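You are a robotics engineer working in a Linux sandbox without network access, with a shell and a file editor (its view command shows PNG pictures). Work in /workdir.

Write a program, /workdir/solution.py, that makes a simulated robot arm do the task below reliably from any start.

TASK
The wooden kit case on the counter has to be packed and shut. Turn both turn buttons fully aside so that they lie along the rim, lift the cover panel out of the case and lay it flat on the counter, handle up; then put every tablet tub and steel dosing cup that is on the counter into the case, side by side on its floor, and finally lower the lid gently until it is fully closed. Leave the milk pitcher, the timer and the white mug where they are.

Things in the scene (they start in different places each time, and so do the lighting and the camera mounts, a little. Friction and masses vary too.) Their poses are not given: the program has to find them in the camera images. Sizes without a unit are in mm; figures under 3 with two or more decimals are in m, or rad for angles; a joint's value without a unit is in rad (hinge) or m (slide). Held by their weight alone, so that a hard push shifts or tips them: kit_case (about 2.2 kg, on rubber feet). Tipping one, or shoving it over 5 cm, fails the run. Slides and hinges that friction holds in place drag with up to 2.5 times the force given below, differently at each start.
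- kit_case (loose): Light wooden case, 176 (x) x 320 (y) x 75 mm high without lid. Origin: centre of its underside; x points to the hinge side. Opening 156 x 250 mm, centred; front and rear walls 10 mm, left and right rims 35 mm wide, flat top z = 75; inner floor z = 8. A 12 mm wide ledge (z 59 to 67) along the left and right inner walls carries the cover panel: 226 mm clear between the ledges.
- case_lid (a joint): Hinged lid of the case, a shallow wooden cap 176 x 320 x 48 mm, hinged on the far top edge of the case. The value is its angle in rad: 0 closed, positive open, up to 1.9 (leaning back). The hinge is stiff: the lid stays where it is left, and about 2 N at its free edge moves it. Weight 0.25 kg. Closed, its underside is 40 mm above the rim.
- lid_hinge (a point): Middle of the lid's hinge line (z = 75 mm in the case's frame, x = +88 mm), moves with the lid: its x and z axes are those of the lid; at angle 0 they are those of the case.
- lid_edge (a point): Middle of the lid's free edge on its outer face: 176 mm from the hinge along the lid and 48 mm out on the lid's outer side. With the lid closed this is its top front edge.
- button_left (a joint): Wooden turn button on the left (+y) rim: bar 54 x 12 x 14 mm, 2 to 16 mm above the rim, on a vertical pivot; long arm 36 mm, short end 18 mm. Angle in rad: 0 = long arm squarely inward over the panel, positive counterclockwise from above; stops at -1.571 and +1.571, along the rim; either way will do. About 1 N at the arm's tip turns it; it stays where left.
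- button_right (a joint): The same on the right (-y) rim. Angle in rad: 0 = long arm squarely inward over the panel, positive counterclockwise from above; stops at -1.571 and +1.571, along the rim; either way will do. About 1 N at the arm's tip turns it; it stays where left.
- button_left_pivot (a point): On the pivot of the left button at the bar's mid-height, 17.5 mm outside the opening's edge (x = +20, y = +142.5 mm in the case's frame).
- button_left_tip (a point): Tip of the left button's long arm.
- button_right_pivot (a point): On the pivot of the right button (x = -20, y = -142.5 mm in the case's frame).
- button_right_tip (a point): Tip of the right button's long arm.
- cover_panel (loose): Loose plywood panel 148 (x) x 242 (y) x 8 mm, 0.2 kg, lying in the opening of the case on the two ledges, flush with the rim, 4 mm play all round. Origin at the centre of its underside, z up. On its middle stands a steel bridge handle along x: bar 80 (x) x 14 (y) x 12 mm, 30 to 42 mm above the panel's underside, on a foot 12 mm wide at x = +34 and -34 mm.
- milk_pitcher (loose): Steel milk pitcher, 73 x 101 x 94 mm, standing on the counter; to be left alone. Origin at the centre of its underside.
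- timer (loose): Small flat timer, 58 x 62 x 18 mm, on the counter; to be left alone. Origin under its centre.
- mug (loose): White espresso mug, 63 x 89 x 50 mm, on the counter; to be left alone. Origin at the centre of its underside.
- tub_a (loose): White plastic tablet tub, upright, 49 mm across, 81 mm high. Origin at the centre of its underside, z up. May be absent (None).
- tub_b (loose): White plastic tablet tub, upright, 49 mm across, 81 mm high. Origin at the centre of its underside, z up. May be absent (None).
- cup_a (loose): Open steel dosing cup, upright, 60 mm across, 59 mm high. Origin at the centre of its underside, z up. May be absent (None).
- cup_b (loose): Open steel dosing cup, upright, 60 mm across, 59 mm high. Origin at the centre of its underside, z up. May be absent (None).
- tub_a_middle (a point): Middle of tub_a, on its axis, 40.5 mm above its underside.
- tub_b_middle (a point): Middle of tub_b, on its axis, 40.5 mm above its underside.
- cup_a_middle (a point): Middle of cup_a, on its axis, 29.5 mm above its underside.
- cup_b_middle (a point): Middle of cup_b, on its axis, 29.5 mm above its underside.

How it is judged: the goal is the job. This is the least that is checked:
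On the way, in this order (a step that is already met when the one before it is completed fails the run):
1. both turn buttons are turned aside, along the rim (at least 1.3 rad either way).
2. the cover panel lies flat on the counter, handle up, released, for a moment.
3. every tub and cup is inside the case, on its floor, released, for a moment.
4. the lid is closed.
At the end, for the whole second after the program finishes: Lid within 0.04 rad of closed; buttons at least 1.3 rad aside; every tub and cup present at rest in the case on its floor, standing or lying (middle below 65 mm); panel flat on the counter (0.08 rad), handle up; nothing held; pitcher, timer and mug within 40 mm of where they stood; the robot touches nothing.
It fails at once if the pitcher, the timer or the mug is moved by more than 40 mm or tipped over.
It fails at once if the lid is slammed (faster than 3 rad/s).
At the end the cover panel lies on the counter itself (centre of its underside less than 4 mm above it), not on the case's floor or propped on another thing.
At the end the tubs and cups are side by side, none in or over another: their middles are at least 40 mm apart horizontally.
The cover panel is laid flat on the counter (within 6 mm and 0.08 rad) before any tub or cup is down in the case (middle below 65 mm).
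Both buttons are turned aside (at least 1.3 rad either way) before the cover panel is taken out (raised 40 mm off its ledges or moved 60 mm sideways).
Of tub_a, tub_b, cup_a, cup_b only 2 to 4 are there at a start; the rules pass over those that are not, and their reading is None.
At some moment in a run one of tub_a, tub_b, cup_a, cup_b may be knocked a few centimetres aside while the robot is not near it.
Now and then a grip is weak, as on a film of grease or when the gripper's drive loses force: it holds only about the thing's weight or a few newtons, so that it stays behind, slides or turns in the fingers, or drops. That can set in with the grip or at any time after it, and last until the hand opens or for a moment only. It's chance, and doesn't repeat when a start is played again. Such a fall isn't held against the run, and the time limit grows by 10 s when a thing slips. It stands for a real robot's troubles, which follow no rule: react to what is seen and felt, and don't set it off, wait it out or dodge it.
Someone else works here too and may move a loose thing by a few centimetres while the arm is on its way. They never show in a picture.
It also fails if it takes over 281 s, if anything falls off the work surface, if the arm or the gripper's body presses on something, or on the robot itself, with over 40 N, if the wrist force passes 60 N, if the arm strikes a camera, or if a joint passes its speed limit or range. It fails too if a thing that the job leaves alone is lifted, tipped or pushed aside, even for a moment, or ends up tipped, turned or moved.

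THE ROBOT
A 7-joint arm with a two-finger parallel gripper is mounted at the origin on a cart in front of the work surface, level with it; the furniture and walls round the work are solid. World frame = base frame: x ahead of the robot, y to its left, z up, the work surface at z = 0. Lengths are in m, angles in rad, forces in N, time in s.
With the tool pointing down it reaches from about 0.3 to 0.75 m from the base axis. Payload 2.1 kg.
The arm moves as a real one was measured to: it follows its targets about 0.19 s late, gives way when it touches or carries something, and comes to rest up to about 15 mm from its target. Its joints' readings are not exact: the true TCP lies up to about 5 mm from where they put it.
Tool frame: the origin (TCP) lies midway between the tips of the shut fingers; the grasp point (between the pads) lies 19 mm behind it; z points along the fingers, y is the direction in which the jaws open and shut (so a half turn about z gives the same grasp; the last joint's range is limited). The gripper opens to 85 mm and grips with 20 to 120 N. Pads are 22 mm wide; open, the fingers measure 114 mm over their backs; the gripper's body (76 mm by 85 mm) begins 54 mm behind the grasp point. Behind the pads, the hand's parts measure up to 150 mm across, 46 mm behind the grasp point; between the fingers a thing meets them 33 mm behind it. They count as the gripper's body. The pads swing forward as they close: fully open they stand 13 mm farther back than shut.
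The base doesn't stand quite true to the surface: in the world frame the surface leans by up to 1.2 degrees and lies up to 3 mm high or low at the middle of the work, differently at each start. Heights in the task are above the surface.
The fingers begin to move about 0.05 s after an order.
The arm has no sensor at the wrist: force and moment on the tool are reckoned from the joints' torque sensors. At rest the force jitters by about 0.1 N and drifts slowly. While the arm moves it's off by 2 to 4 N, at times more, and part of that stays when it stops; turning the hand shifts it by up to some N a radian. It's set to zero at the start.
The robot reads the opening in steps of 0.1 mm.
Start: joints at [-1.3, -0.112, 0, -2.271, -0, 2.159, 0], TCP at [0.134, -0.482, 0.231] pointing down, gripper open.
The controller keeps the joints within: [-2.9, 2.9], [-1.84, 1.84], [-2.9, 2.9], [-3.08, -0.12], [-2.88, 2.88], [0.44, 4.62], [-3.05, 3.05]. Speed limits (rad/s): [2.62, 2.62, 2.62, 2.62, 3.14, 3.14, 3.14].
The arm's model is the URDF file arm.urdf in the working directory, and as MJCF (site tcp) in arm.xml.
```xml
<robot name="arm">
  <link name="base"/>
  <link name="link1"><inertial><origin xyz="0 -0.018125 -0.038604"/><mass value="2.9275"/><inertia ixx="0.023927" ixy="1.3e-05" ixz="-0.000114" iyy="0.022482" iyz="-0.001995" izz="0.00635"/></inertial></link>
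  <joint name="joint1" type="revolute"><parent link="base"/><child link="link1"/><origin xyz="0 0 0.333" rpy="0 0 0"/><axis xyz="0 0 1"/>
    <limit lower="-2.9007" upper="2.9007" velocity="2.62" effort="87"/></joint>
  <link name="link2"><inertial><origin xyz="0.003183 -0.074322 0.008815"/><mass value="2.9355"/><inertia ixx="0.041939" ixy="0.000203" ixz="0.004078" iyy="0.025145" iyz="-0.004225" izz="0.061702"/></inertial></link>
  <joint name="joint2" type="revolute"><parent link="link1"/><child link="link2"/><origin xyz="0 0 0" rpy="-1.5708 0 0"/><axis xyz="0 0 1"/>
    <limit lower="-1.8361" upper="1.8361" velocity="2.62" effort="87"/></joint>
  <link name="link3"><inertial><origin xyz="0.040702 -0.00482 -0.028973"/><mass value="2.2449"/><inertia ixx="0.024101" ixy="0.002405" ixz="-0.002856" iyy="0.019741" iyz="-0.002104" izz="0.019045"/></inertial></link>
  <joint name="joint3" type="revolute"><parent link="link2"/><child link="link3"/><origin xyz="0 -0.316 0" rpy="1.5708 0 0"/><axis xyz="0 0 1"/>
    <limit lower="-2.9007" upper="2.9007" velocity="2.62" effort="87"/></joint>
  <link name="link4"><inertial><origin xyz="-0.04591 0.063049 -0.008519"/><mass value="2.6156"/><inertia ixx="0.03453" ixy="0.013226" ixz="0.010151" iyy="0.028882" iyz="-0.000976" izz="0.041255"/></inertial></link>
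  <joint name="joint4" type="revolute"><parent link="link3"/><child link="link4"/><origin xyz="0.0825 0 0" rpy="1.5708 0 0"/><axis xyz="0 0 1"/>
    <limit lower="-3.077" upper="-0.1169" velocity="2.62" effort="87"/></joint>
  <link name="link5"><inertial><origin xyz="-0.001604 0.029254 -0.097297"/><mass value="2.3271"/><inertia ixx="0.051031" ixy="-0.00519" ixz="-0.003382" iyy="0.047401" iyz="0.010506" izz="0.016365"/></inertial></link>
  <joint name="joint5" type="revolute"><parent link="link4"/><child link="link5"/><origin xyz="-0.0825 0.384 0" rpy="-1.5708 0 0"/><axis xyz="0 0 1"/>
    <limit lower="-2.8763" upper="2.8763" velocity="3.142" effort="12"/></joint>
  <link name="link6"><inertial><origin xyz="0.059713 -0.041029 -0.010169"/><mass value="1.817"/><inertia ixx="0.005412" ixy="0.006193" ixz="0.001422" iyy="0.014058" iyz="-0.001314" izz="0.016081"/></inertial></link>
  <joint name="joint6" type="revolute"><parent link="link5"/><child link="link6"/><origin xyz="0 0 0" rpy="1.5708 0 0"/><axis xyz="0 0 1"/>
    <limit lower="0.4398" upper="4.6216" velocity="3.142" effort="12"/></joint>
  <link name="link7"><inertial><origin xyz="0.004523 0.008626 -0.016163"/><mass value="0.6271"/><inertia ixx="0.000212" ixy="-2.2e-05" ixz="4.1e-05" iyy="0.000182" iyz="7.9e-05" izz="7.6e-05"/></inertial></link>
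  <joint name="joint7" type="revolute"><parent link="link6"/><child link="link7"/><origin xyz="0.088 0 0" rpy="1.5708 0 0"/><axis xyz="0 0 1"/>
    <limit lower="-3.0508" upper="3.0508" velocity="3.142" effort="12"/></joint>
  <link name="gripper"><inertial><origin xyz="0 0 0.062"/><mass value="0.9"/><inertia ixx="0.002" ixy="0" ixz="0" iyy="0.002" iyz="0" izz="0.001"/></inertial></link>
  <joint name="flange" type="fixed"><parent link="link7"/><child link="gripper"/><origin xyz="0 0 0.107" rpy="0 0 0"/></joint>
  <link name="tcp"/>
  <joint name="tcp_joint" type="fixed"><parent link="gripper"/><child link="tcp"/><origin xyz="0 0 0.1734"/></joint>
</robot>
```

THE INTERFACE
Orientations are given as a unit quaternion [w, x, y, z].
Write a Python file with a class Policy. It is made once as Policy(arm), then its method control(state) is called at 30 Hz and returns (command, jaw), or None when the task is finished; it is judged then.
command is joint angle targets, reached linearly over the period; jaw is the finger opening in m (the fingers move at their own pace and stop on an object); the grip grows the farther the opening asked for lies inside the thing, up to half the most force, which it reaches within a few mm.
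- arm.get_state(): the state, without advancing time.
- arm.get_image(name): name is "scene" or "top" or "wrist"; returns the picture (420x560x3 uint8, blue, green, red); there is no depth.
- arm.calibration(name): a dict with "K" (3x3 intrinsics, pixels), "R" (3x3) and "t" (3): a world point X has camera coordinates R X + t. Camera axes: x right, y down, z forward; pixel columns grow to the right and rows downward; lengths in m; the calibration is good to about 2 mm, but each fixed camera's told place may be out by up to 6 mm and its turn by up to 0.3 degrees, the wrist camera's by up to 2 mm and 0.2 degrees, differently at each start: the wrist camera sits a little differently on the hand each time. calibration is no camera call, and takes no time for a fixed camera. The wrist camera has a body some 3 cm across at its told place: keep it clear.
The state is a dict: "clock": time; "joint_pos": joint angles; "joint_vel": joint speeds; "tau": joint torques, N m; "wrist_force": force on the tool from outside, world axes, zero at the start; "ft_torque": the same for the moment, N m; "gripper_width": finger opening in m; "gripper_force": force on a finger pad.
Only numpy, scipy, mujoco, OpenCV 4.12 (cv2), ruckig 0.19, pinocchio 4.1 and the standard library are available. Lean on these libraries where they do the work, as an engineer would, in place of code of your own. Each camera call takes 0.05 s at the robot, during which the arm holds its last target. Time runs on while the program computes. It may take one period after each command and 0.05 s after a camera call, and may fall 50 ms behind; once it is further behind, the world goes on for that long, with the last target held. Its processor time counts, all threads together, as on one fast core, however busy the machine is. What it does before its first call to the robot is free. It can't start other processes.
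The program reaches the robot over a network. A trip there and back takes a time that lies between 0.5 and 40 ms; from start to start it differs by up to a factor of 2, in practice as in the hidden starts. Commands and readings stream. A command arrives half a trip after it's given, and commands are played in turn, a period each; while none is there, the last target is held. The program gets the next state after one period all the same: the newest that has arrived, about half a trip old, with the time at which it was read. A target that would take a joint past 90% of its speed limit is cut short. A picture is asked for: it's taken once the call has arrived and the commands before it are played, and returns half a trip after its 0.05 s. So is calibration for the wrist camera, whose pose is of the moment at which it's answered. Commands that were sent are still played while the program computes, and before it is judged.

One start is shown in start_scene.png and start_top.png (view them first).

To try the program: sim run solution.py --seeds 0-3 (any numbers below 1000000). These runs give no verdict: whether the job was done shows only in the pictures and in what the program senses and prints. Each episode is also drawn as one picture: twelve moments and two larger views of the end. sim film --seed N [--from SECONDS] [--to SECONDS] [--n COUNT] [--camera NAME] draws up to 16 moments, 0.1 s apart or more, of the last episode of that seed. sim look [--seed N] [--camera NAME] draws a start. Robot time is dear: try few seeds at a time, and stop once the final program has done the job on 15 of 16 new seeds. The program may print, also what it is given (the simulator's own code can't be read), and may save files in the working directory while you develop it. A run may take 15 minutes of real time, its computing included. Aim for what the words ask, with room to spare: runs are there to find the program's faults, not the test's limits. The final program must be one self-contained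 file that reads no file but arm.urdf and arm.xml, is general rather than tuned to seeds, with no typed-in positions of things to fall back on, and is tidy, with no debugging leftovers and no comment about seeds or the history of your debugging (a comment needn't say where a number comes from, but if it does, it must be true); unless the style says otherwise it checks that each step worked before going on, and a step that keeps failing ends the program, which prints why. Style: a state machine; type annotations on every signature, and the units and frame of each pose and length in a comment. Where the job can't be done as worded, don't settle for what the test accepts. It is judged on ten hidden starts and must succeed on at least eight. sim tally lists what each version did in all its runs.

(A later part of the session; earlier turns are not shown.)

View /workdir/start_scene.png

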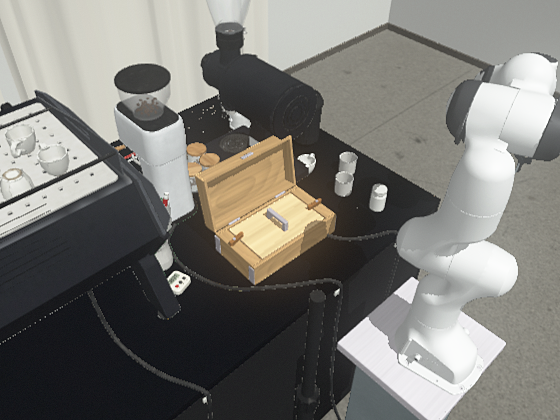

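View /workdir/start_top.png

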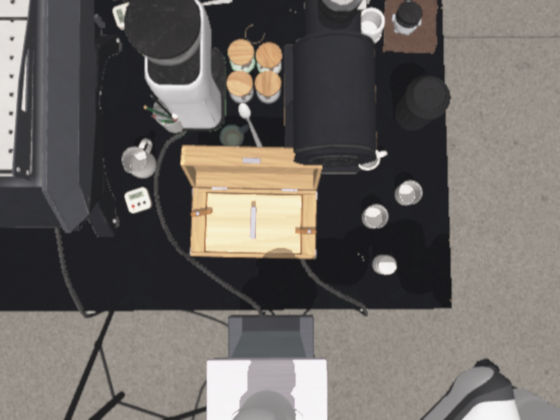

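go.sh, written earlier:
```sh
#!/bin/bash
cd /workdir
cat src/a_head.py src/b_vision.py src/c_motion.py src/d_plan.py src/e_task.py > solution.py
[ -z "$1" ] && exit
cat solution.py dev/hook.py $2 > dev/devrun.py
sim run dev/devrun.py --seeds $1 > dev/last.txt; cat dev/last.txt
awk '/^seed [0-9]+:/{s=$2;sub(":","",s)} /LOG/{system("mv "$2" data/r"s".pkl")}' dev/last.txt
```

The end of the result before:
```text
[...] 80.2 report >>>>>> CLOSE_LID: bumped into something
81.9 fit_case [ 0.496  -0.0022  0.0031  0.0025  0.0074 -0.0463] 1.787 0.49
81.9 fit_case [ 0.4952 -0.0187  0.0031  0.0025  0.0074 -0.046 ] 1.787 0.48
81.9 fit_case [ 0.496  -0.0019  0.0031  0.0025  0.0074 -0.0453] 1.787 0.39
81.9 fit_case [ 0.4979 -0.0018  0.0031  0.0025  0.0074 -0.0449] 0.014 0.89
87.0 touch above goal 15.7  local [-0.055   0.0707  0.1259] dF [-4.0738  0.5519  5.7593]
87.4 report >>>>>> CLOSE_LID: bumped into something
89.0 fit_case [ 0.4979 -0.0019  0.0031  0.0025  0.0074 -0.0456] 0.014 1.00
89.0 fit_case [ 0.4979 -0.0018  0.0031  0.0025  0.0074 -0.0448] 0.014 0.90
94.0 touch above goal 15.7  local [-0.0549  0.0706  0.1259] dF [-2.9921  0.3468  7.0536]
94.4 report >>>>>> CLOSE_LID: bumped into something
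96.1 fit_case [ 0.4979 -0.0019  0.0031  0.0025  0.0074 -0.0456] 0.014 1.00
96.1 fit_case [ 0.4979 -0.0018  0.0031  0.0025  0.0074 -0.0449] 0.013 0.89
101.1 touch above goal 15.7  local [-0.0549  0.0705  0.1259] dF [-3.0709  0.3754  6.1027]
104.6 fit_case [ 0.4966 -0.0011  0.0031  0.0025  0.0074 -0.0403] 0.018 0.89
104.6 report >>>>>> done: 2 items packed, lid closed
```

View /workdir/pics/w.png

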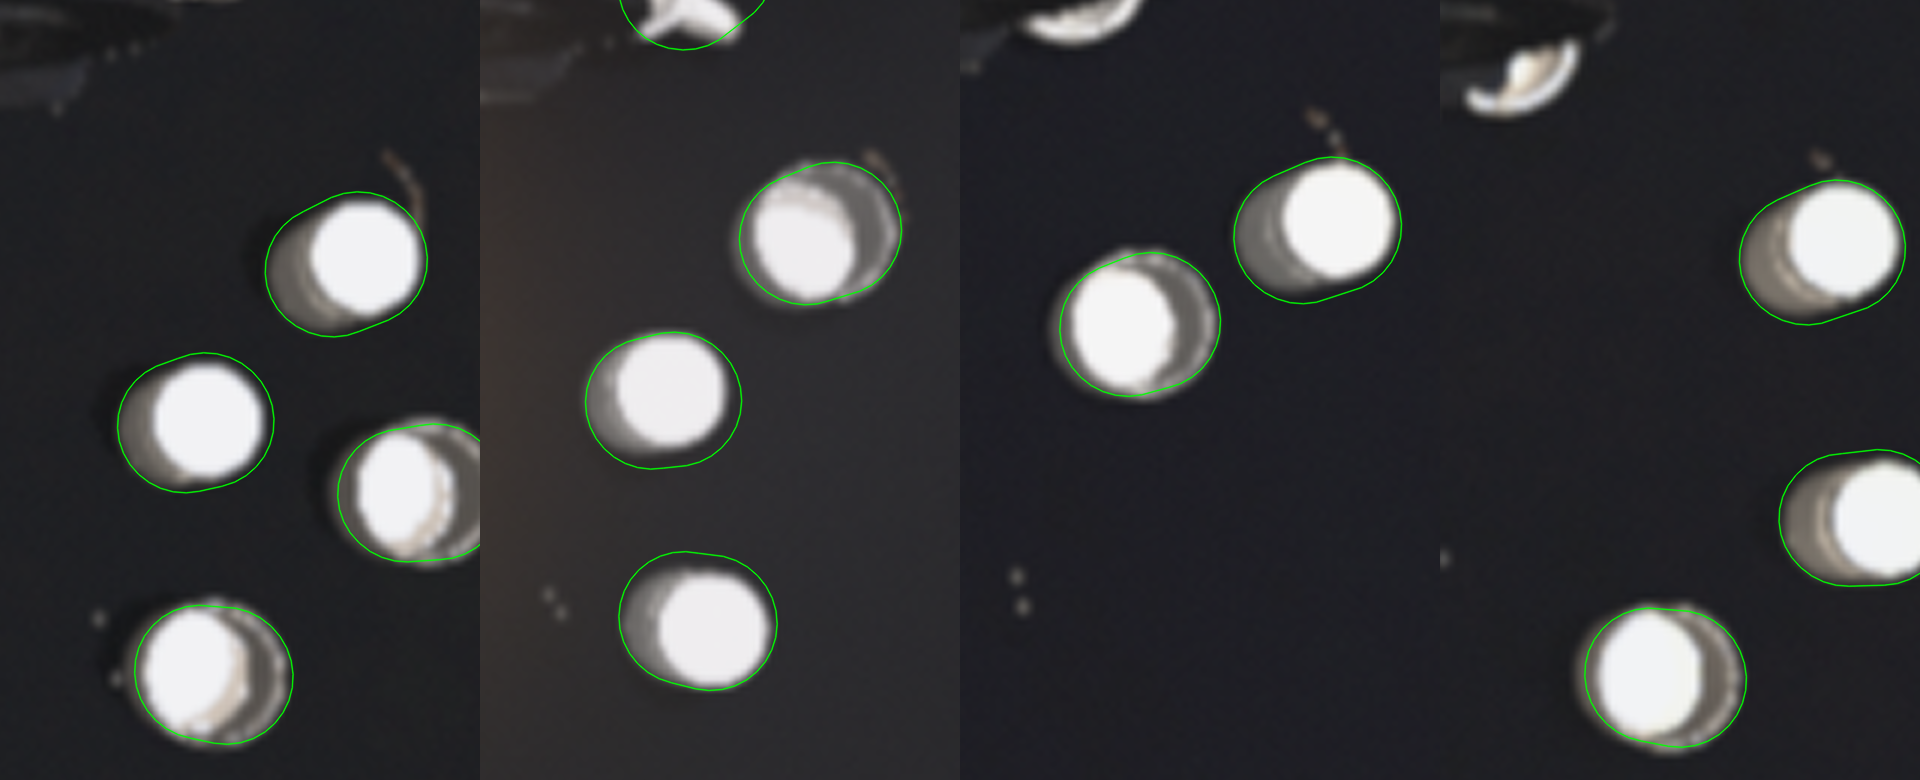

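```bash
cd /workdir; PYTHONPATH=dev python3 - <<'E'
from ed import ed
ed('b_vision.py',
("    glare = 25 * ramp(inside, 180, 255)\n","    glare = 0.0 if view.slop else 25 * ramp(inside, 180, 255)     # close up, bright things have a halo\n"),
('''    """Refine an item's pose; see `fit`."""
''','''    """Refine an item's pose; see `fit`. One that the first view shows only in part scores less."""
'''),
("    return Item(item.kind, pose, score)\n","    shown = views[0].shows(views[0].project(to_world(pose, item.kind.corners))).mean()\n    return Item(item.kind, pose, score * float(ramp(shown, 0.2, 0.8)))\n"))
ed('c_motion.py',
("        force, trim = self.force, self.trim.copy()\n","        force, trim = self.force if self.unloaded is None else self.unloaded, self.trim.copy()\n        self.unloaded = None\n"),
("        trim = self.trim.copy()\n        felt","        force, trim = self.force, self.trim.copy()\n        felt"),
("        yield from self.wait(0.15)\n        return felt","        yield from self.wait(0.15)\n        self.unloaded = force\n        return felt"),
("        self.jaw = JAW_OPEN ","        self.unloaded: Array | None = None             # N, the wrist force before a press just made\n        self.jaw = JAW_OPEN "))
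ed('e_task.py',
(("        items, self.others = [], []\n","        view = yield from self.look_from(compose"),'''        self.others, suspects = [], []
        for item, radius in self.counter_patches(top, scene):
            if item.score > 0.65:
                suspects.append(item)
            else:
                self.leave_alone(item.pose, radius)
        self.spot = plan_panel_spot(top, self.case, suspects)

        items = []
        for side in (RIGHT, LEFT):
            ys = [item.pose[1] for item in suspects if side * (item.pose[1] - self.case.pose[1]) > 0]
            if ys:
                pose = np.array([self.case.pose[0] - 0.04, np.clip(np.mean(ys), -0.35, 0.3), 0.28, 0, 0, 0])
                view = yield from self.look_from(pose)
                for pixel, point, radius in self.patches(view):
                    item = identify([view], pixel, 0.0)
                    if item.upright and item.score > 0.65 and not self.is_mug(view, item):
                        items.append(item)
                    elif self.is_mug(view, item) or item.score < 0.45:
                        self.leave_alone(point, radius)
        items = distinct(items)
        if not items:
            raise Setback("no tub or cup is seen")
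        self.others = [other for other in self.others
                       if all(np.linalg.norm(other.centre - item.pose[:2]) > 0.05 for item in items)]
        self.wanted = len(items)

'''),
(("    def left_alone","    def is_mug"),'''    def leave_alone(self, point: Array, radius: float) -> None:
        """Note a thing that is no tub or cup, seen at a world point (m) with a radius (m)."""
        self.others.append(Column(point[:2], 0.0, (0, 0), radius + 0.015, 0.1))

    def left_alone(self, point: Array) -> bool:
        """Whether a world point (m) is on the laid panel or on a thing to be left alone."""
        if self.panel is not None and np.all(np.abs(to_local(self.panel, point)[:2]) < PANEL_HALF + 0.01):
            return True
        return any(np.linalg.norm(point[:2] - other.centre) < other.radius for other in self.others)

    def counter_patches(self, top: View, scene: View) -> list[tuple[Item, float]]:
        """Each new pale thing that the fixed cameras see beside the case: the tub or cup that
        fits it best, and the radius (m) of its patch."""
        for solid in case_solids(np.r_[self.case.pose, self.case.lid]):
            scene.hide(solid)
        return [(identify([top, scene], pixel, self.ground(point)), radius)
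                for pixel, point, radius in self.patches(top)
                if not self.case.surrounds(point) and not self.left_alone(point)]

    def loose_items(self) -> list[Item]:
        """What may be tubs and cups on the counter: sure ones first, cups before tubs, near before far."""
        found = self.counter_patches(self.look("top"), self.look("scene"))
        items = [item for item, _ in found if item.score > 0.45]
        return sorted(items, key=lambda item: (item.score < 0.65, item.kind is TUB, item.pose[0]))

'''),
("return item.score < 0.9 and mug.score > item.score + 0.05","return item.score < 0.9 and mug.score > max(item.score + 0.05, 0.45)"),
("loose = [item for item in loose if item.score > 0.7]","loose = [item for item in loose if item.score > 0.65]"),
(('''        distinct: list[Item] = []''','''            local = to_local(self.case.pose, item.corners)'''),'''        stowed, misplaced = [], []
        for item in distinct([item for item in seen if item.score > 0.4]):
'''),
("        view = yield from self.look_from(raised(grasp.pose, case.pose[2] + 0.2))\n","        back = compose(grasp.pose, np.array([-0.03, 0, 0, 0, 0, 0]))\n        view = yield from self.look_from(raised(back, case.pose[2] + 0.2))\n"),
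('''        yield from self.look_at_case()
        self.measure_lid()
''','''        view = yield from self.look_from(compose(self.case.pose, OVER_CASE))
        self.measure_lid()
        self.track_case(view)
'''),
("compose(self.case.pose, np.array([0.0, 0.0, 0.285, 0, 0, 0]))","compose(self.case.pose, OVER_CASE)"),
("compose(self.case.pose, np.array([0.0, y, 0.285, 0, 0, 0]))","compose(self.case.pose, OVER_CASE + [0, y, 0, 0, 0, 0])"),
("compose(self.case.pose, np.array([-0.1, -0.3, 0.285, 0, 0, 0]))","compose(self.case.pose, BESIDE_CASE)"),
("compose(case.pose, np.array([-0.1, -0.25, 0.3, 0, 0, 0]))","compose(case.pose, BESIDE_CASE)"),
("SURE, LIKELY","OVER_CASE = np.array([0.0, 0.0, 0.285, 0, 0, 0])        # hand poses to look from, case frame\nBESIDE_CASE = np.array([-0.1, -0.25, 0.3, 0, 0, 0])\nSURE, LIKELY"),
("lid_push(case, 0.0, -0.015), 6.0)","lid_push(case, 0.0, -0.012), 4.0)"))
ed('b_vision.py',('def identify_propped','''def distinct(items: Sequence[Item]) -> list[Item]:
    """The items without those that are poorer fits to the same thing."""
    kept: list[Item] = []
    for item in sorted(items, key=lambda item: -item.score):
        if all(np.linalg.norm(item.pose[:3] - other.pose[:3]) > 0.035 for other in kept):
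            kept.append(item)
    return kept


def identify_propped'''))
E
dev/go.sh; cat > dev/t_survey.py <<'E'
from lib import *
P=Policy(None)
for s in range(12):
    d=pickle.load(open(f'data/s{s}.pkl','rb'));top,sc=mk(d,'top'),mk(d,'scene');t=time.time()
    P.case,score=find_case(top,sc)
    print(s,'%.2f'%score,' | '.join('%s %s%s %.2f'%(i.pose[:2].round(2),i.kind.name,'' if i.upright else 'L',i.score) for i,r in P.counter_patches(top,sc)))
E
OMP_NUM_THREADS=1 python3 dev/t_survey.py; dev/go.sh 5-7;  for s in 5 6 7; do python3 dev/lib.py $s 0 6 | grep v1w; done
```

```text
0 0.86 [0.66 0.3 ] cup 0.46 | [ 0.51 -0.32] cup 0.92 | [ 0.59 -0.37] cup 0.90 | [0.58 0.34] cupL 0.48 | [ 0.38 -0.29] tub 0.94 | [ 0.45 -0.38] tub 0.88
1 0.90 [0.68 0.33] cupL 0.48 | [ 0.53 -0.3 ] cup 0.88 | [0.57 0.34] cupL 0.73 | [ 0.47 -0.39] tub 0.88
2 0.94 [0.69 0.33] tubL 0.35 | [ 0.51 -0.3 ] cup 0.94 | [ 0.39 -0.3 ] cup 0.94 | [0.58 0.35] cupL 0.51 | [ 0.47 -0.38] tub 0.79 | [ 0.6  -0.38] tub 0.79
3 0.90 [0.65 0.32] cupL 0.53 | [ 0.4  -0.31] cup 0.84 | [0.58 0.33] cupL 0.57 | [ 0.51 -0.32] tub 1.00 | [ 0.47 -0.41] tub 0.83
4 0.84 [0.68 0.34] tubL 0.42 | [0.58 0.34] cupL 0.58 | [ 0.45 -0.38] cup 0.84 | [ 0.57 -0.37] tub 1.00 | [ 0.4 -0.3] tub 1.00
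5 0.88 [0.65 0.32] cupL 0.56 | [ 0.39 -0.3 ] cup 0.88 | [ 0.47 -0.4 ] cup 0.74 | [0.58 0.35] cupL 0.62 | [ 0.5 -0.3] tub 1.00 | [ 0.57 -0.37] tub 0.91 | [ 0.26 -0.06] tubL 0.21
6 0.88 [0.66 0.31] cup 0.56 | [ 0.59 -0.37] cup 0.69 | [0.58 0.35] cupL 0.54 | [ 0.52 -0.3 ] tub 0.91 | [ 0.42 -0.32] tub 1.00 | [ 0.7 -0.3] cupL 0.35
7 0.86 [0.65 0.3 ] tub 0.54 | [ 0.53 -0.31] cup 0.80 | [0.57 0.34] cupL 0.53 | [ 0.57 -0.39] tub 0.75
8 0.92 [0.66 0.31] cupL 0.51 | [ 0.4  -0.32] cup 0.80 | [0.58 0.34] cupL 0.61 | [ 0.58 -0.39] tub 0.94 | [ 0.46 -0.41] tub 0.81
9 0.87 [0.68 0.32] cup 0.46 | [ 0.53 -0.31] cup 0.82 | [0.58 0.34] cupL 0.71 | [ 0.39 -0.31] tub 1.00 | [ 0.61 -0.36] tub 0.91 | [0.27 0.13] tub 0.22
10 0.85 [0.65 0.33] tub 0.50 | [0.57 0.34] cupL 0.74 | [ 0.47 -0.4 ] tub 0.79 | [ 0.4 -0.3] tub 0.94
11 0.95 [0.64 0.3 ] tub 0.45 | [ 0.46 -0.39] cup 0.92 | [ 0.39 -0.3 ] cup 0.88 | [0.56 0.34] tub 0.48 | [ 0.51 -0.29] tub 1.00 | [ 0.68 -0.31] cupL 0.44
seed 5: ran (120.59 s, 6.83 s of it while the program computed)
  peaks (forces smoothed over 0.04 s; joint_speed as a share of its limit): {'wrist_N': 10.05, 'joint_speed': 0.39}; upsets: ['cup_b knocked at 57.9 s']
  printed:
       5.2 s  found the case and cup, cup, tub, tub
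      24.4 s  buttons at 1.57 and 1.57 rad
      37.2 s  the panel lies flat on the counter
      53.4 s  set a cup down in the case
      71.0 s  set a cup down in the case
      87.4 s  set a tub down in the case
     104.9 s  set a tub down in the case
     107.2 s  4 items are in the case, none on the counter
     118.9 s  done: 4 items packed, lid closed
    LOG /workdir/data/run_3743729999.pkl
seed 6: ran (103.71 s, 4.02 s of it while the program computed)
  peaks (forces smoothed over 0.04 s; joint_speed as a share of its limit): {'wrist_N': 10.87, 'joint_speed': 0.4}; upsets: ['tub_a knocked at 20.4 s']
  printed:
       5.0 s  found the case and tub, tub, cup
      25.4 s  buttons at 1.58 and 1.57 rad
      38.1 s  the panel lies flat on the counter
      54.6 s  set a cup down in the case
      70.9 s  set a tub down in the case
      86.9 s  set a tub down in the case
      89.3 s  3 items are in the case, none on the counter
     102.0 s  done: 3 items packed, lid closed
    LOG /workdir/data/run_3721122909.pkl
seed 7: ran (88.97 s, 3.27 s of it while the program computed)
  peaks (forces smoothed over 0.04 s; joint_speed as a share of its limit): {'wrist_N': 9.68, 'joint_speed': 0.39}; upsets: ['tub_b knocked at 31.2 s']
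  printed:
       5.3 s  found the case and cup, tub
      25.3 s  buttons at 1.56 and 1.57 rad
      38.4 s  the panel lies flat on the counter
      54.1 s  set a cup down in the case
      71.9 s  set a tub down in the case
      74.2 s  2 items are in the case, none on the counter
      87.2 s  done: 2 items packed, lid closed
    LOG /workdir/data/run_3702676673.pkl
seed 5 drawn, picture: /workdir/pics/film_33_5.png
seed 6 drawn, picture: /workdir/pics/film_33_6.png
seed 7 drawn, picture: /workdir/pics/film_33_7.png
3 run
3.0 identify v1w cup [ 0.3873 -0.3068  0.0311  0.      0.      0.    ] 1.00
3.0 identify v1w cup [ 0.4641 -0.4031  0.029   0.      0.      0.    ] 1.00
3.0 identify v1w tub [ 0.4956 -0.3045  0.0392  0.      0.      0.    ] 1.00
3.0 identify v1w tub [ 0.5636 -0.3753  0.039   0.      0.      0.    ] 1.00
3.0 identify v1w cup [ 0.7202 -0.286   0.0296  0.      0.      0.    ] 0.57
2.9 identify v1w cup [ 0.5838 -0.3736  0.0305  0.      0.      0.    ] 0.96
2.9 identify v1w tub [ 0.4084 -0.3189  0.0424  0.      0.      0.    ] 1.00
2.9 identify v1w tub [ 0.511  -0.3012  0.0423  0.      0.      0.    ] 1.00
2.9 identify v1w cup [ 0.7123 -0.2911  0.0298  0.      0.      0.    ] 0.56
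2.7 identify v1w cup [ 0.5266 -0.3149  0.029   0.      0.      0.    ] 1.00
2.7 identify v1w cup [ 0.6945 -0.2904  0.0296  0.      0.      0.    ] 0.62
2.7 identify v1w tub [ 0.5658 -0.3954  0.0398  0.      0.      0.    ] 1.00
```

```bash
cd /workdir; PYTHONPATH=dev python3 - <<'E'
from ed import ed
ed('b_vision.py',
('''def identify(views: Sequence[View], pixel: Array, ground: float) -> Item:
    """The tub or cup, standing or else lying,''','''def identify(views: Sequence[View], pixel: Array, ground: float, lying: bool = True) -> Item:
    """The tub or cup, standing or else `lying`,'''),
("    if max(item.score for item in fits) < 0.8:","    if lying and max(item.score for item in fits) < 0.8:"))
ed('e_task.py',
(("    def survey(","        view = yield from self.look_from(compose(self.case.pose, OVER_CASE))"),'''    def survey(self) -> Steps[State]:
        """Find the case, count the tubs and cups, and choose a place for the panel."""
        top, scene = self.look("top"), self.look("scene")
        self.case, score = find_case(top, scene)
        if score < LIKELY:
            raise Setback("no open case is seen")
        self.others = []
        patches = self.counter_patches(top, scene, lying=False)
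        suspects = [item for item, _ in patches if item.score > 0.6]
        self.spot = plan_panel_spot(top, self.case, suspects)

        items = []       # the fixed cameras only suggest: the wrist camera decides
        for side in (RIGHT, LEFT):
            ys = [item.pose[1] for item in suspects if side * (item.pose[1] - self.case.pose[1]) > 0]
            if ys:
                view = yield from self.look_down_from(self.case.pose[0] - 0.04, np.mean(ys))
                for pixel, _, radius in self.patches(view):
                    item = identify([view], pixel, 0.0, lying=False)
                    if item.score > 0.7 and not self.is_mug(view, item):
                        items.append(item)
                    else:
                        patches.append((item, radius))
        items = distinct(items)
        if not items:
            raise Setback("no tub or cup is seen")
        self.wanted = len(items)
        real = items + [item for item in suspects if item.score > 0.75]
        self.others = [Column(thing.pose[:2], 0.0, (0, 0), radius + 0.015, 0.1) for thing, radius in patches
                       if all(np.linalg.norm(thing.pose[:2] - item.pose[:2]) > 0.05 for item in real)]

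'''),
(("    def leave_alone","    def left_alone"),""),
("top: View, scene: View) -> list[tuple[Item, float]]","top: View, scene: View, lying: bool = True) -> list[tuple[Item, float]]"),
("pixel, self.ground(point)), radius)","pixel, self.ground(point), lying), radius)"),
("    def look_at_case",'''    def look_down_from(self, x: float, y: float) -> Steps[View]:
        """The wrist picture from high over a world x, y (m), but not far out to either side."""
        y = self.case.pose[1] + np.clip(y - self.case.pose[1], -0.3, 0.25)
        return (yield from self.look_from(np.array([min(x, self.case.pose[0]), y, OVER_CASE[2], 0, 0, 0])))

    def look_at_case'''),
(("        x, y = min(near[0]","        panel, score = find_panel"),'''        views = [(yield from self.look_down_from(near[0], near[1]))]
        y = self.robot.target[1]
        views.append((yield from self.look_down_from(near[0], y - np.copysign(0.08, y))))
'''))
E
sed -i "s/^_wrap(G,'find_panel'/_wrap(G,'fit_resting',lambda a,r:_it(a,r)) if 0 else None\n&/" dev/hook.py
cat >> dev/hook.py <<'E'
_im=Policy.is_mug
def im_(self,v,it):
    r=_im(self,v,it); m=fit_resting(MUG,[v],v.project(it.pose[:3]),self.ground(it.pose)); _LOG['ev'].append('   mugtest %s %s %.2f vs %.2f'%(r,it.pose[:2],it.score,m.score)); return r
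Policy.is_mug=im_
E
cat > dev/inject.py <<'E'
# dev only: let go of the load at a random moment
_rng=np.random.default_rng(_t.time_ns()%10**9); _I=dict(at=None,n=0,panel=0,armed=False)
_c2=Policy.control
def control2(self,st):
    r=_c2(self,st)
    if r is None: return r
    t=st['clock']; holding=st['gripper_force']>30 and st['gripper_width']>.008
    if holding and not _I['armed'] and not (_I['at'] and t<_I['at']+1):
        _I['armed']=True; _I['at']=None; _I['w']=st['gripper_width']
        if _I['w']<.02:
            if _I['panel']<PANEL_DROPS: _I['panel']+=1; _I['at']=t+_rng.uniform(*PANEL_T)
        elif _I['n']<ITEM_DROPS and _rng.random()<.75: _I['n']+=1; _I['at']=t+_rng.uniform(*ITEM_T)
        if _I['at']: print('       inject at %.1f'%_I['at'])
    if r[1]>st['gripper_width']+.004: _I['armed']=False
    if _I['at'] and _I['at']<t<_I['at']+.35: return r[0],_I['w']+.003
    return r
Policy.control=control2
PANEL_DROPS=1;PANEL_T=(1.0,2.9);ITEM_DROPS=2;ITEM_T=(1.0,5.0)
E
dev/go.sh 9-12 dev/inject.py
```

```text
seed 9: ran (84.48 s, 4.25 s of it while the program computed)
  peaks (forces smoothed over 0.04 s; joint_speed as a share of its limit): {'wrist_N': 9.34, 'joint_speed': 0.4}; upsets: ['cup_b knocked at 40.5 s', 'tub_a was moved 22 mm at 52.7 s']
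  printed:
       4.6 s  found the case and tub, tub, cup
      23.9 s  buttons at 1.56 and 1.57 rad
           inject at 28.8
      29.4 s  LAY_PANEL: the panel slipped out of the fingers
      32.0 s  CHECK_PANEL: the panel is not flat on the counter
      46.3 s  the panel lies flat on the counter
           inject at 64.6
      61.2 s  set a cup down in the case
      68.0 s  PICK_ITEM: the tub has moved
      71.0 s  PICK_ITEM: the tub has moved
      74.0 s  PICK_ITEM: the tub has moved
      77.0 s  PICK_ITEM: the tub has moved
      80.0 s  PICK_ITEM: the tub has moved
      83.0 s  PICK_ITEM: the tub has moved
      83.0 s  giving up: PICK_ITEM failed 6 times
    LOG /workdir/data/run_3901212561.pkl
seed 10: ran (92.02 s, 3.13 s of it while the program computed)
  peaks (forces smoothed over 0.04 s; joint_speed as a share of its limit): {'wrist_N': 14.11, 'joint_speed': 0.41}; upsets: ['tub_a knocked at 16.8 s']
  printed:
       4.4 s  found the case and tub, tub
      24.8 s  buttons at 1.57 and 1.58 rad
           inject at 30.2
      30.8 s  LAY_PANEL: the panel slipped out of the fingers
      33.4 s  CHECK_PANEL: the panel is not flat on the counter
      47.1 s  the panel lies flat on the counter
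           inject at 59.0
      59.5 s  STOW_ITEM: the tub slipped out of the fingers
           inject at 79.4
      75.5 s  set a tub down in the case
      77.9 s  2 items are in the case, none on the counter
      90.3 s  done: 2 items packed, lid closed
    LOG /workdir/data/run_3907783958.pkl
seed 11: ran (121.94 s, 5.69 s of it while the program computed)
  peaks (forces smoothed over 0.04 s; joint_speed as a share of its limit): {'wrist_N': 10.94, 'joint_speed': 0.58}; upsets: ['cup_b knocked at 24.0 s']
  printed:
       4.4 s  found the case and cup, cup, tub
      24.0 s  buttons at 1.56 and 1.57 rad
           inject at 29.3
      29.8 s  LAY_PANEL: the panel slipped out of the fingers
      32.5 s  CHECK_PANEL: the panel is not flat on the counter
      45.4 s  the panel lies flat on the counter
           inject at 57.9
      58.9 s  set a cup down in the case
           inject at 69.2
      69.7 s  STOW_ITEM: the cup slipped out of the fingers
      87.9 s  set a cup down in the case
     105.2 s  set a tub down in the case
     107.5 s  3 items are in the case, none on the counter
     120.2 s  done: 3 items packed, lid closed
    LOG /workdir/data/run_3982268408.pkl
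seed 12: ran (115.57 s, 9.61 s of it while the program computed)
  peaks (forces smoothed over 0.04 s; joint_speed as a share of its limit): {'wrist_N': 18.57, 'joint_speed': 0.5}; upsets: ['tub_b knocked at 15.7 s']
  printed:
       4.6 s  found the case and tub, tub, cup
      25.3 s  buttons at 1.56 and 1.57 rad
           inject at 30.3
      30.9 s  LAY_PANEL: the panel slipped out of the fingers
      33.6 s  CHECK_PANEL: the panel is not flat on the counter
      47.4 s  the panel lies flat on the counter
           inject at 57.3
      57.9 s  STOW_ITEM: the cup slipped out of the fingers
      66.3 s  PICK_ITEM: the fingers met something over the cup
      76.0 s  PICK_ITEM: the fingers met something over the cup
      85.5 s  PICK_ITEM: the fingers met something over the cup
      95.2 s  PICK_ITEM: the fingers met something over the cup
     104.7 s  PICK_ITEM: the fingers met something over the cup
     114.2 s  PICK_ITEM: the fingers met something over the cup
     114.2 s  giving up: PICK_ITEM failed 6 times
    LOG /workdir/data/run_3947468854.pkl
seed 9 drawn, picture: /workdir/pics/film_37_9.png
seed 10 drawn, picture: /workdir/pics/film_37_10.png
seed 11 drawn, picture: /workdir/pics/film_37_11.png
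seed 12 drawn, picture: /workdir/pics/film_37_12.png
4 run
```

```bash
cd /workdir; python3 dev/lib.py 9 29 71 | grep -v 'v2t\|held\|handle_s'; cp pics/w.png pics/w1.png; python3 dev/lib.py 12 30 67| grep -v 'held\|handle_s';python3 dev/tk.py 12 65 66.5
```

View /workdir/pics/w1.png

View /workdir/pics/w.png

```text
29.3 report >>>>>> LAY_PANEL: the panel slipped out of the fingers
32.0 find_panel (array([0.5167, 0.0038, 0.0388, 0.2312, 0.0024, 0.0697]), 0.8953488372093024)
   board_solids [ 0.5034  0.0072  0.0641  0.3216 -0.0734  0.0539] 0.62
32.0 report >>>>>> CHECK_PANEL: the panel is not flat on the counter
42.1 touch above goal 12.7  local [-0.0961  0.3925  0.0187] dF [-1.3585  2.1225  5.5868]
46.3 find_panel (array([ 0.3938,  0.3769, -0.0043,  0.017 , -0.0062, -0.1133]), 0.8947368421052632)
   board_solids [ 0.3932  0.3759 -0.0016 -0.026   0.0127 -0.1077] 1.00
46.3 report >>>>>> the panel lies flat on the counter
47.9 fit_case [ 0.5171 -0.0053 -0.0005 -0.0064  0.0092  0.075 ] 1.675 1.00
47.9 plan_grasp (array([ 0.4765, -0.2626,  0.0231,  0.    , -0.2   , -0.2526]), 0.08399999999999999, 0.0212)
47.9 plan_slot (array([-0.032,  0.048,  0.008]), 0.0, np.float64(0.010445603143668193))
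47.9 plan_grasp (array([ 0.4765, -0.2626,  0.0231,  0.    , -0.2   , -0.2526]), 0.08399999999999999, 0.0212)
50.4 identify v1w cup [ 0.468  -0.2634  0.0323  0.      0.      0.    ] 1.00
50.4 identify v1w tub [ 0.3863 -0.3163  0.0436  0.      0.      0.    ] 1.00
   mugtest False [ 0.468  -0.2634] 1.00 vs 0.73
50.4 plan_grasp (array([ 0.4711, -0.2639,  0.0244,  0.    , -0.2   , -0.1563]), 0.08399999999999999, 0.018)
54.1 plan_slot (array([-0.032,  0.048,  0.008]), 0.0, np.float64(0.009915314514733452))
57.2 fit_case [ 0.5181 -0.0013 -0.0005 -0.0064  0.0092  0.0822] 1.675 1.00
57.2 plan_slot (array([-0.032,  0.052,  0.008]), 0.0, np.float64(0.008066488561890902))
60.9 touch above goal 8.2  local [-0.0305  0.0517  0.0304] dF [-1.2388 -1.1847  4.696 ]
61.1 report >>>>>> set a cup down in the case
63.5 fit_case [ 0.5169 -0.0057 -0.0005 -0.0064  0.0092  0.0754] 1.675 1.00
63.5 identify v1w cup [0.4803 0.0439 0.0368 0.     0.     0.    ] 1.00
63.5 plan_grasp (array([ 0.3945, -0.3135,  0.0462,  0.    , -0.2   , -0.3368]), 0.07300000000000001, 0.0887)
63.5 plan_slot (array([0.036, 0.052, 0.008]), 0.0, np.float64(0.014367000438808467))
63.5 plan_grasp (array([ 0.3945, -0.3135,  0.0462,  0.    , -0.2   , -0.3368]), 0.07300000000000001, 0.0887)
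66.5 identify v1w tub [ 0.3858 -0.3161  0.0437  0.      0.      0.    ] 0.59
66.5 identify v1w tub [ 0.5951 -0.3801  0.0262  0.      1.5708 -0.2547] 0.75
66.5 identify v1w tub [ 0.25   -0.4311  0.0293  0.      1.5708  1.6165] 0.38
   mugtest False [ 0.3858 -0.3161] 0.59 vs 0.27
66.5 plan_grasp (array([ 0.3887, -0.3172,  0.0468,  0.    , -0.2   , -0.3433]), 0.07300000000000001, 0.0865)
68.0 report >>>>>> PICK_ITEM: the tub has moved
68.4 plan_grasp (array([ 0.3887, -0.3172,  0.0468,  0.    , -0.2   , -0.3433]), 0.07300000000000001, 0.094)
69.5 identify v1w tub [ 0.3857 -0.316   0.0438  0.      0.      0.    ] 0.71
69.5 identify v1w tub [ 0.595  -0.38    0.0262  0.      1.5708 -0.2475] 0.77
   mugtest False [ 0.3857 -0.316 ] 0.71 vs 0.27
69.5 plan_grasp (array([ 0.3887, -0.3171,  0.047 ,  0.    , -0.2   , -0.3432]), 0.07300000000000001, 0.094)
71.0 report >>>>>> PICK_ITEM: the tub has moved
30.8 report >>>>>> LAY_PANEL: the panel slipped out of the fingers
33.5 find_panel (array([ 0.4823,  0.0711,  0.0487,  0.3058, -0.0456, -0.1075]), 0.8967391304347826)
   board_solids [ 0.4702  0.0754  0.0716  0.3583 -0.0882 -0.1358] 0.58
33.5 report >>>>>> CHECK_PANEL: the panel is not flat on the counter
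43.3 touch above goal 13.4  local [-0.1296  0.3297  0.0194] dF [-0.2967  0.1457  6.5366]
47.4 find_panel (array([ 0.3891,  0.3771, -0.0069,  0.0067, -0.0458, -0.1161]), 1.0)
   board_solids [ 0.3883  0.3757 -0.0033 -0.0224 -0.0134 -0.1088] 1.00
47.4 report >>>>>> the panel lies flat on the counter
49.0 fit_case [ 0.4794  0.0394 -0.0004 -0.0068 -0.0061 -0.1054] 1.817 1.00
49.0 identify v2t cup [ 0.4584 -0.3967  0.0323  0.      0.      0.    ] 0.76
49.0 identify v2t cup [ 0.5957 -0.387   0.0329  0.      0.      0.    ] 0.77
49.0 identify v2t tub [0.3059 0.2216 0.0219 0.     1.5708 0.3207] 0.11
49.0 identify v2t tub [ 0.5167 -0.2912  0.0429  0.      0.      0.    ] 0.96
49.0 identify v2t tub [ 0.4578 -0.3027  0.0426  0.      0.      0.    ] 0.96
49.0 identify v2t tub [0.2609 0.2076 0.0217 0.     1.5708 0.1356] 0.17
49.0 plan_grasp (array([ 0.4614, -0.3978,  0.0245,  0.    , -0.2   , -0.3567]), 0.08399999999999999, 0.1995)
49.0 plan_slot (array([-0.032,  0.048,  0.008]), 0.0, np.float64(0.01020056614808311))
49.0 plan_grasp (array([ 0.4614, -0.3978,  0.0245,  0.    , -0.2   , -0.3567]), 0.08399999999999999, 0.1105)
52.0 identify v1w cup [ 0.4572 -0.3995  0.0327  0.      0.      0.    ] 0.96
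52.0 identify v1w tub [ 0.456  -0.3069  0.0437  0.      0.      0.    ] 0.78
52.0 identify v1w tub [ 0.5144 -0.2957  0.044   0.      0.      0.    ] 0.74
52.0 identify v1w cup [ 0.5971 -0.3924  0.0329  0.      0.      0.    ] 0.96
   mugtest False [ 0.4572 -0.3995] 0.96 vs 0.68
52.0 plan_grasp (array([ 0.4593, -0.4019,  0.0249,  0.    , -0.2   , -0.8591]), 0.08399999999999999, 0.0167)
55.9 plan_slot (array([-0.032,  0.048,  0.008]), 0.0, np.float64(0.009723734457190915))
57.8 report >>>>>> STOW_ITEM: the cup slipped out of the fingers
60.3 fit_case [ 0.4794  0.0395 -0.0004 -0.0068 -0.0061 -0.106 ] 1.817 1.00
60.3 identify v2t cup [ 0.5955 -0.3869  0.0328  0.      0.      0.    ] 0.76
60.3 identify v2t cup [ 0.4098 -0.3273  0.032   0.      1.5708  2.2837] 0.81
60.3 identify v2t tub [0.3039 0.2375 0.0217 0.     1.5708 0.0861] 0.13
60.3 identify v2t tub [ 0.5167 -0.2912  0.0429  0.      0.      0.    ] 0.93
60.3 identify v2t tub [ 0.4577 -0.3029  0.0426  0.      0.      0.    ] 0.79
60.3 identify v2t tub [0.2563 0.2166 0.0216 0.     1.5708 0.1483] 0.18
60.3 plan_grasp (array([ 0.4119, -0.3297,  0.0166,  0.    , -0.2   , -0.8579]), 0.08399999999999999, 0.1368)
60.3 plan_slot (array([-0.032,  0.044,  0.008]), 0.0, np.float64(0.011051734902109957))
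60.3 plan_grasp (array([ 0.4119, -0.3297,  0.0166,  0.    , -0.2   , -0.8579]), 0.08399999999999999, 0.1368)
63.3 identify v1w cup [ 0.4076 -0.3338  0.0294  0.      1.5708  2.2467] 0.92
63.3 identify v1w tub [ 0.457  -0.3078  0.0415  0.      0.      0.    ] 0.78
63.3 identify v1w tub [ 0.5163 -0.2964  0.0426  0.      0.      0.    ] 0.74
63.3 identify v1w cup [ 0.597  -0.3943  0.033   0.      0.      0.    ] 0.57
   mugtest False [ 0.4076 -0.3338] 0.92 vs 0.37
63.3 plan_grasp (array([ 0.4096, -0.3363,  0.014 ,  0.    , -0.2   , -0.8948]), 0.08399999999999999, -0.0265)
66.3 report >>>>>> PICK_ITEM: the fingers met something over the cup
65.14 tgt [ -28.6 -381.7  117.6] at [ -29.  -382.2  116.2] F [-2.1 -0.4  0.5] jaw 84.0 84.0 0.0
65.24 tgt [ -27.9 -381.3  117.6] at [ -29.  -382.3  116.2] F [-1.8 -0.2  0.6] jaw 84.0 84.0 0.0
65.34 tgt [ -27.4 -381.1  117.6] at [ -29.  -382.3  116.2] F [-2.2 -0.1  0.7] jaw 84.0 84.0 0.0
65.44 tgt [ -27.4 -381.1  117.6] at [ -28.9 -382.3  116.3] F [-1.8 -0.9  0.8] jaw 84.0 84.0 0.0
65.54 tgt [ -27.4 -381.1  117.4] at [ -28.9 -382.3  116.3] F [-1.6 -0.9  0.6] jaw 84.0 84.0 0.0
65.64 tgt [ -27.4 -381.1  115.4] at [ -28.8 -382.3  116.3] F [-1.3 -0.8  0.5] jaw 84.0 84.0 0.0
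65.74 tgt [ -27.4 -381.   109.5] at [ -28.9 -382.2  115.8] F [-1.7 -0.3  1.9] jaw 84.0 84.0 0.0
65.84 tgt [ -27.5 -381.   100.5] at [ -28.4 -382.3  112.4] F [-2.1 -1.5  2. ] jaw 84.0 84.0 0.0
65.94 tgt [ -27.6 -380.9   90.5] at [ -27.6 -382.3  104.9] F [-1.6 -0.9  0.9] jaw 84.0 84.0 0.0
66.04 tgt [ -27.6 -380.8   80.5] at [ -26.8 -381.9   95.3] F [-1.7  0.   0.1] jaw 84.0 84.0 0.0
66.14 tgt [ -27.7 -380.8   70.5] at [ -26.3 -381.3   85.2] F [-1.8  0.5 -0.4] jaw 84.0 84.0 0.0
66.24 tgt [ -27.7 -380.7   60.5] at [ -26.  -380.9   75.1] F [-0.7  1.1  0.2] jaw 84.0 84.0 0.0
66.34 tgt [ -25.2 -381.1   69.4] at [ -23.6 -382.1   70. ] F [-4.8  2.1 11.7] jaw 84.0 84.0 5.2
66.44 tgt [ -25.2 -381.1   69.4] at [ -22.2 -383.3   70.4] F [-4.3  0.8  5.6] jaw 84.0 84.0 3.1
```

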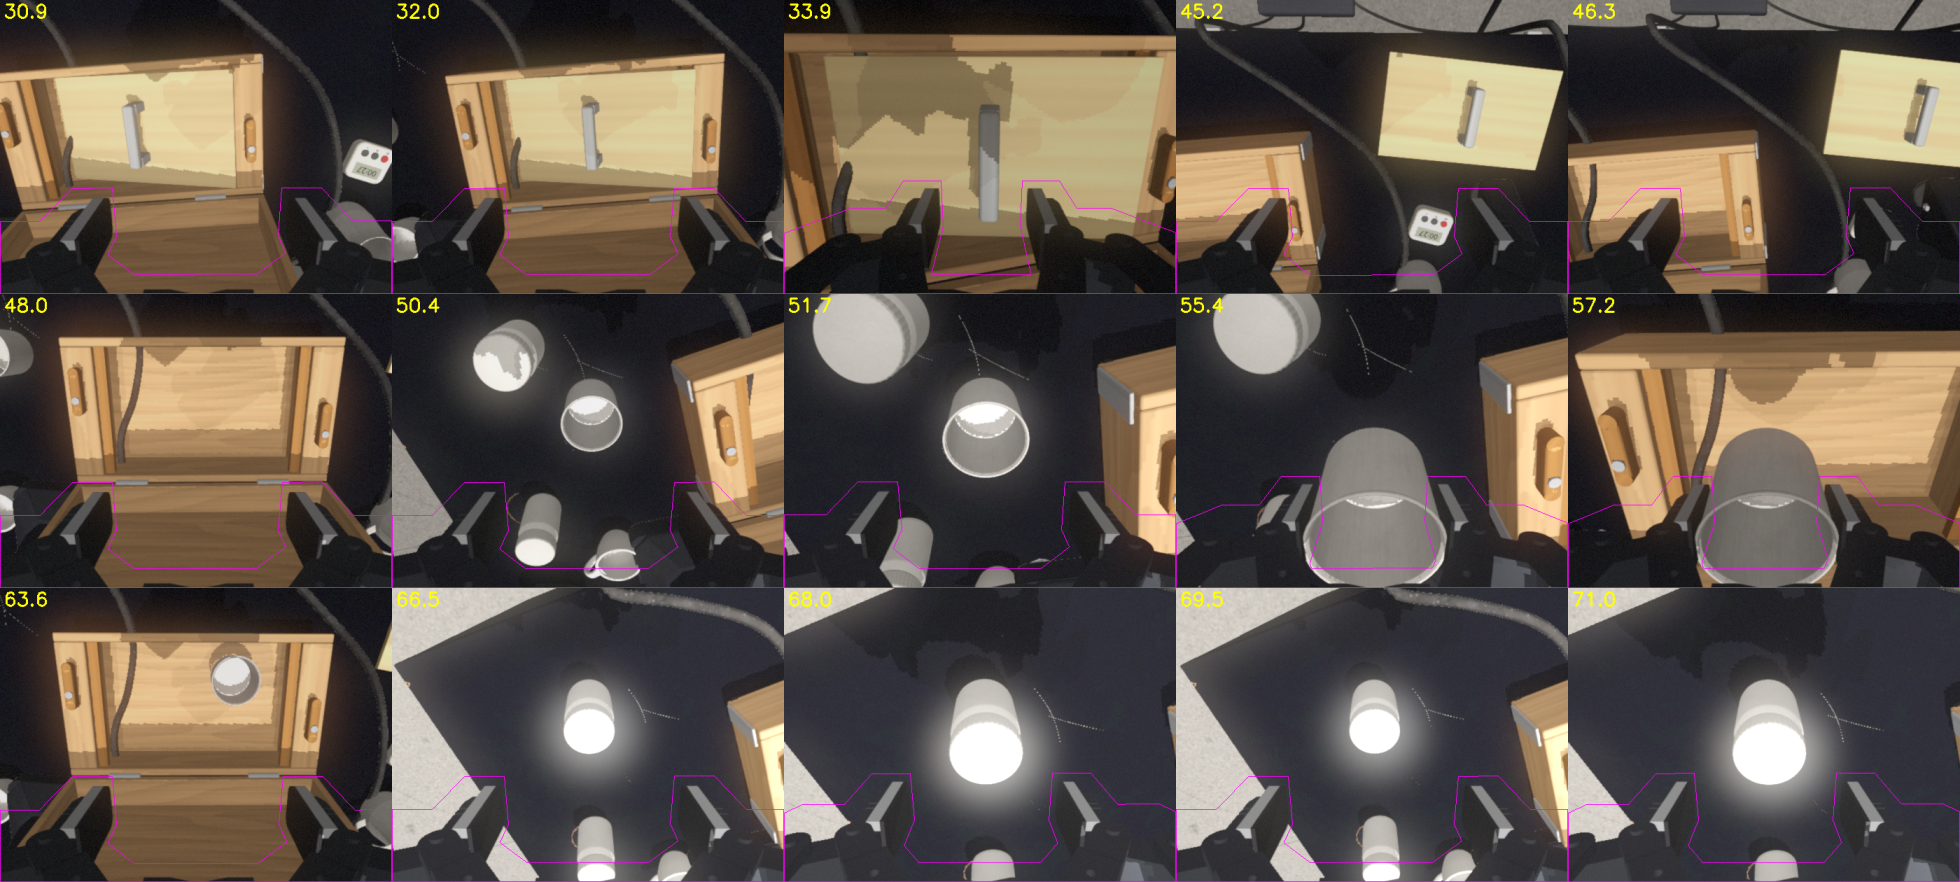

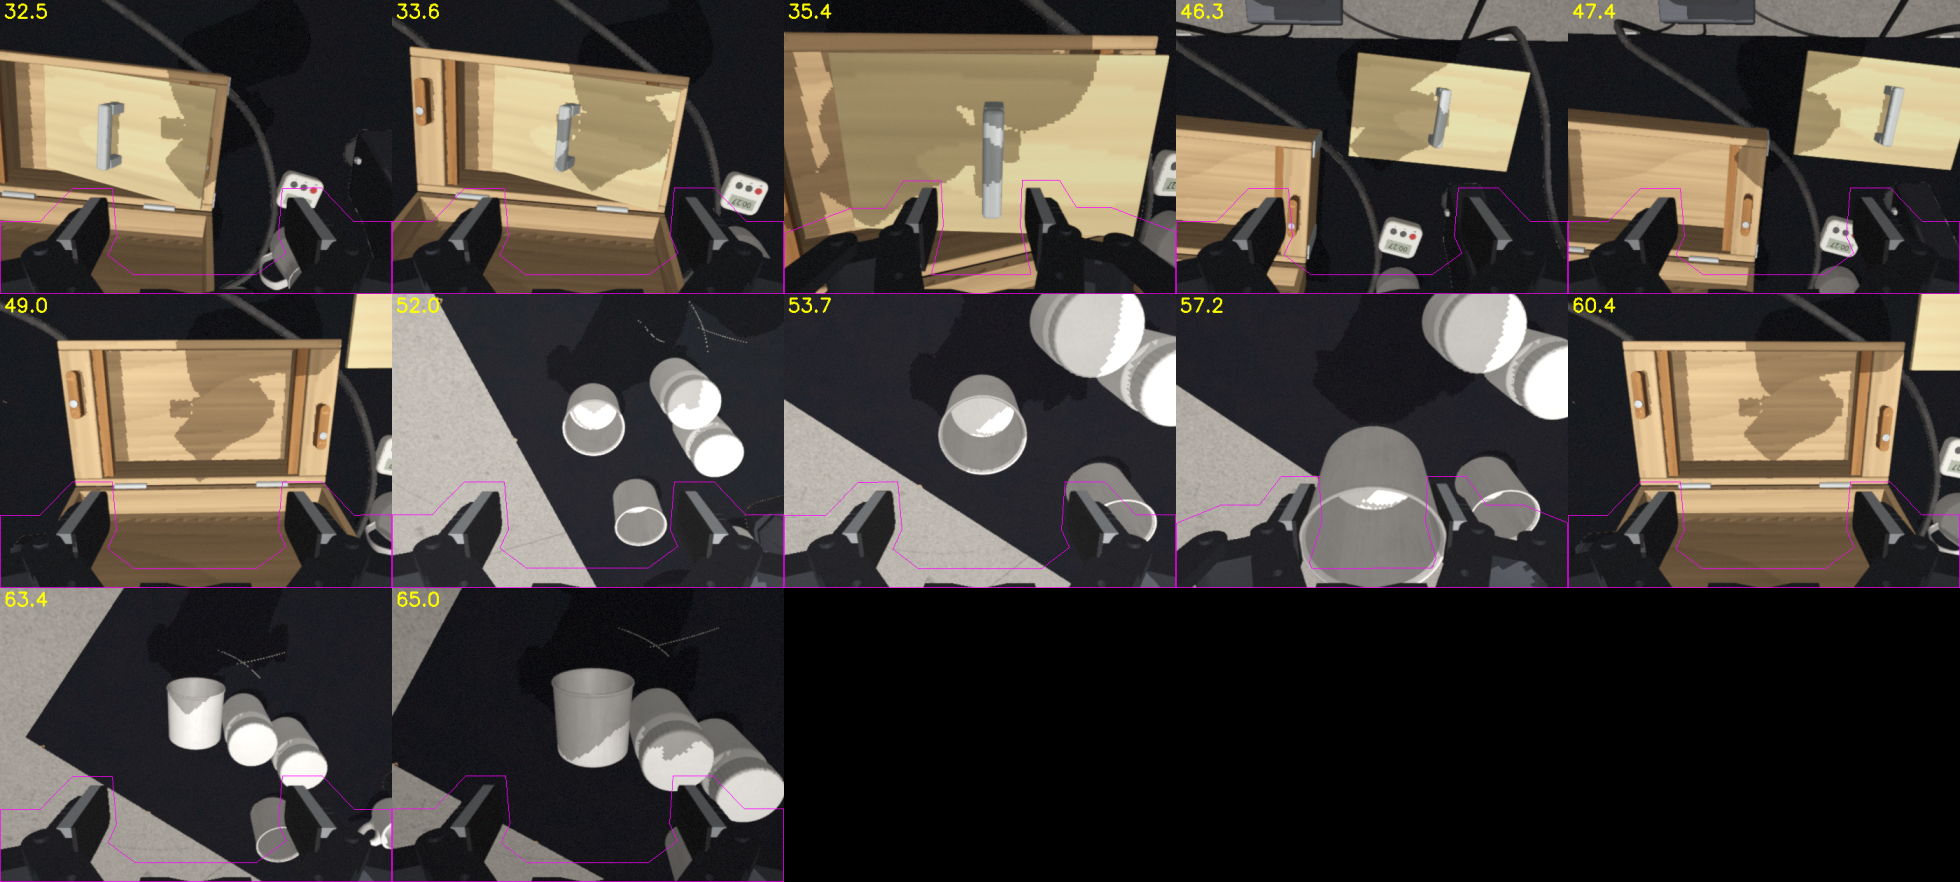

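```bash
cd /workdir; cat > dev/gl.py <<'E'
from lib import *
for s,t in ((9,68.0),(9,66.5),(9,45.2),(1,55.6),(1,39.8),(1,47.2)):
    L=load(s);x=min((x for x in L['views'] if x[1]=='wrist'),key=lambda x:abs(x[0]-t));I=x[2][...,2].astype('f4')
    g=cv2.morphologyEx(cv2.GaussianBlur(I,(0,0),1),cv2.MORPH_GRADIENT,np.ones((3,3)))
    n,lab=cv2.connectedComponents(((g<14)&(x[7]==0)).astype('u1'));k=np.bincount(lab[(I<60)&(lab>0)]).argmax();m=cv2.erode((lab==k).astype('u1'),np.ones((5,5)))>0
    o=[]
    for th in (120,160,190,220):
        for sg in (8,12,16,22,30,40):
            H=cv2.GaussianBlur(ramp(I,th,255),(0,0),sg);A=np.c_[H[m],np.ones(m.sum())];c=np.linalg.lstsq(A,I[m],rcond=None)[0];o.append((round(float(np.std(A@c-I[m])),1),th,sg,c.round()))
    print(s,t,I[m].max(),sorted(o,key=lambda a:a[0])[:4])
L=load(9);x=min((x for x in L['views'] if x[1]=='wrist'),key=lambda x:abs(x[0]-68));print(x[2][232,180:245:2,2])
E
python3 dev/gl.py
```

```text
9 68.0 159.0 [(7.0, 220, 40, array([430.,  47.])), (7.2, 190, 40, array([386.,  44.])), (8.6, 190, 30, array([402.,  47.])), (8.6, 220, 30, array([449.,  49.]))]
9 66.5 151.0 [(8.3, 190, 30, array([391.,  49.])), (8.6, 190, 40, array([389.,  44.])), (8.7, 220, 30, array([466.,  53.])), (8.9, 220, 40, array([464.,  50.]))]
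9 45.2 84.0 [(9.2, 120, 30, array([125.,  27.])), (9.2, 160, 30, array([147.,  28.])), (9.3, 120, 40, array([115.,  25.])), (9.3, 160, 40, array([134.,  26.]))]
1 55.6 150.0 [(8.1, 220, 40, array([409.,  47.])), (9.0, 220, 30, array([400.,  50.])), (11.1, 220, 22, array([414.,  52.])), (12.2, 190, 30, array([232.,  48.]))]
1 39.8 117.0 [(12.9, 120, 30, array([84., 46.])), (13.0, 120, 22, array([93., 47.])), (13.1, 120, 16, array([110.,  48.])), (13.1, 120, 40, array([75., 45.]))]
1 47.2 86.0 [(10.5, 120, 16, array([473.,  24.])), (10.6, 120, 12, array([568.,  24.])), (10.6, 120, 22, array([311.,  23.])), (10.8, 120, 8, array([751.,  25.]))]
[ 65  66  69  70  71  73  74  78  82  84  94  95  94 100  99 108 107 115 121 120 126 127 133 136 139 143 147 150 211 255 255 255 255]
```

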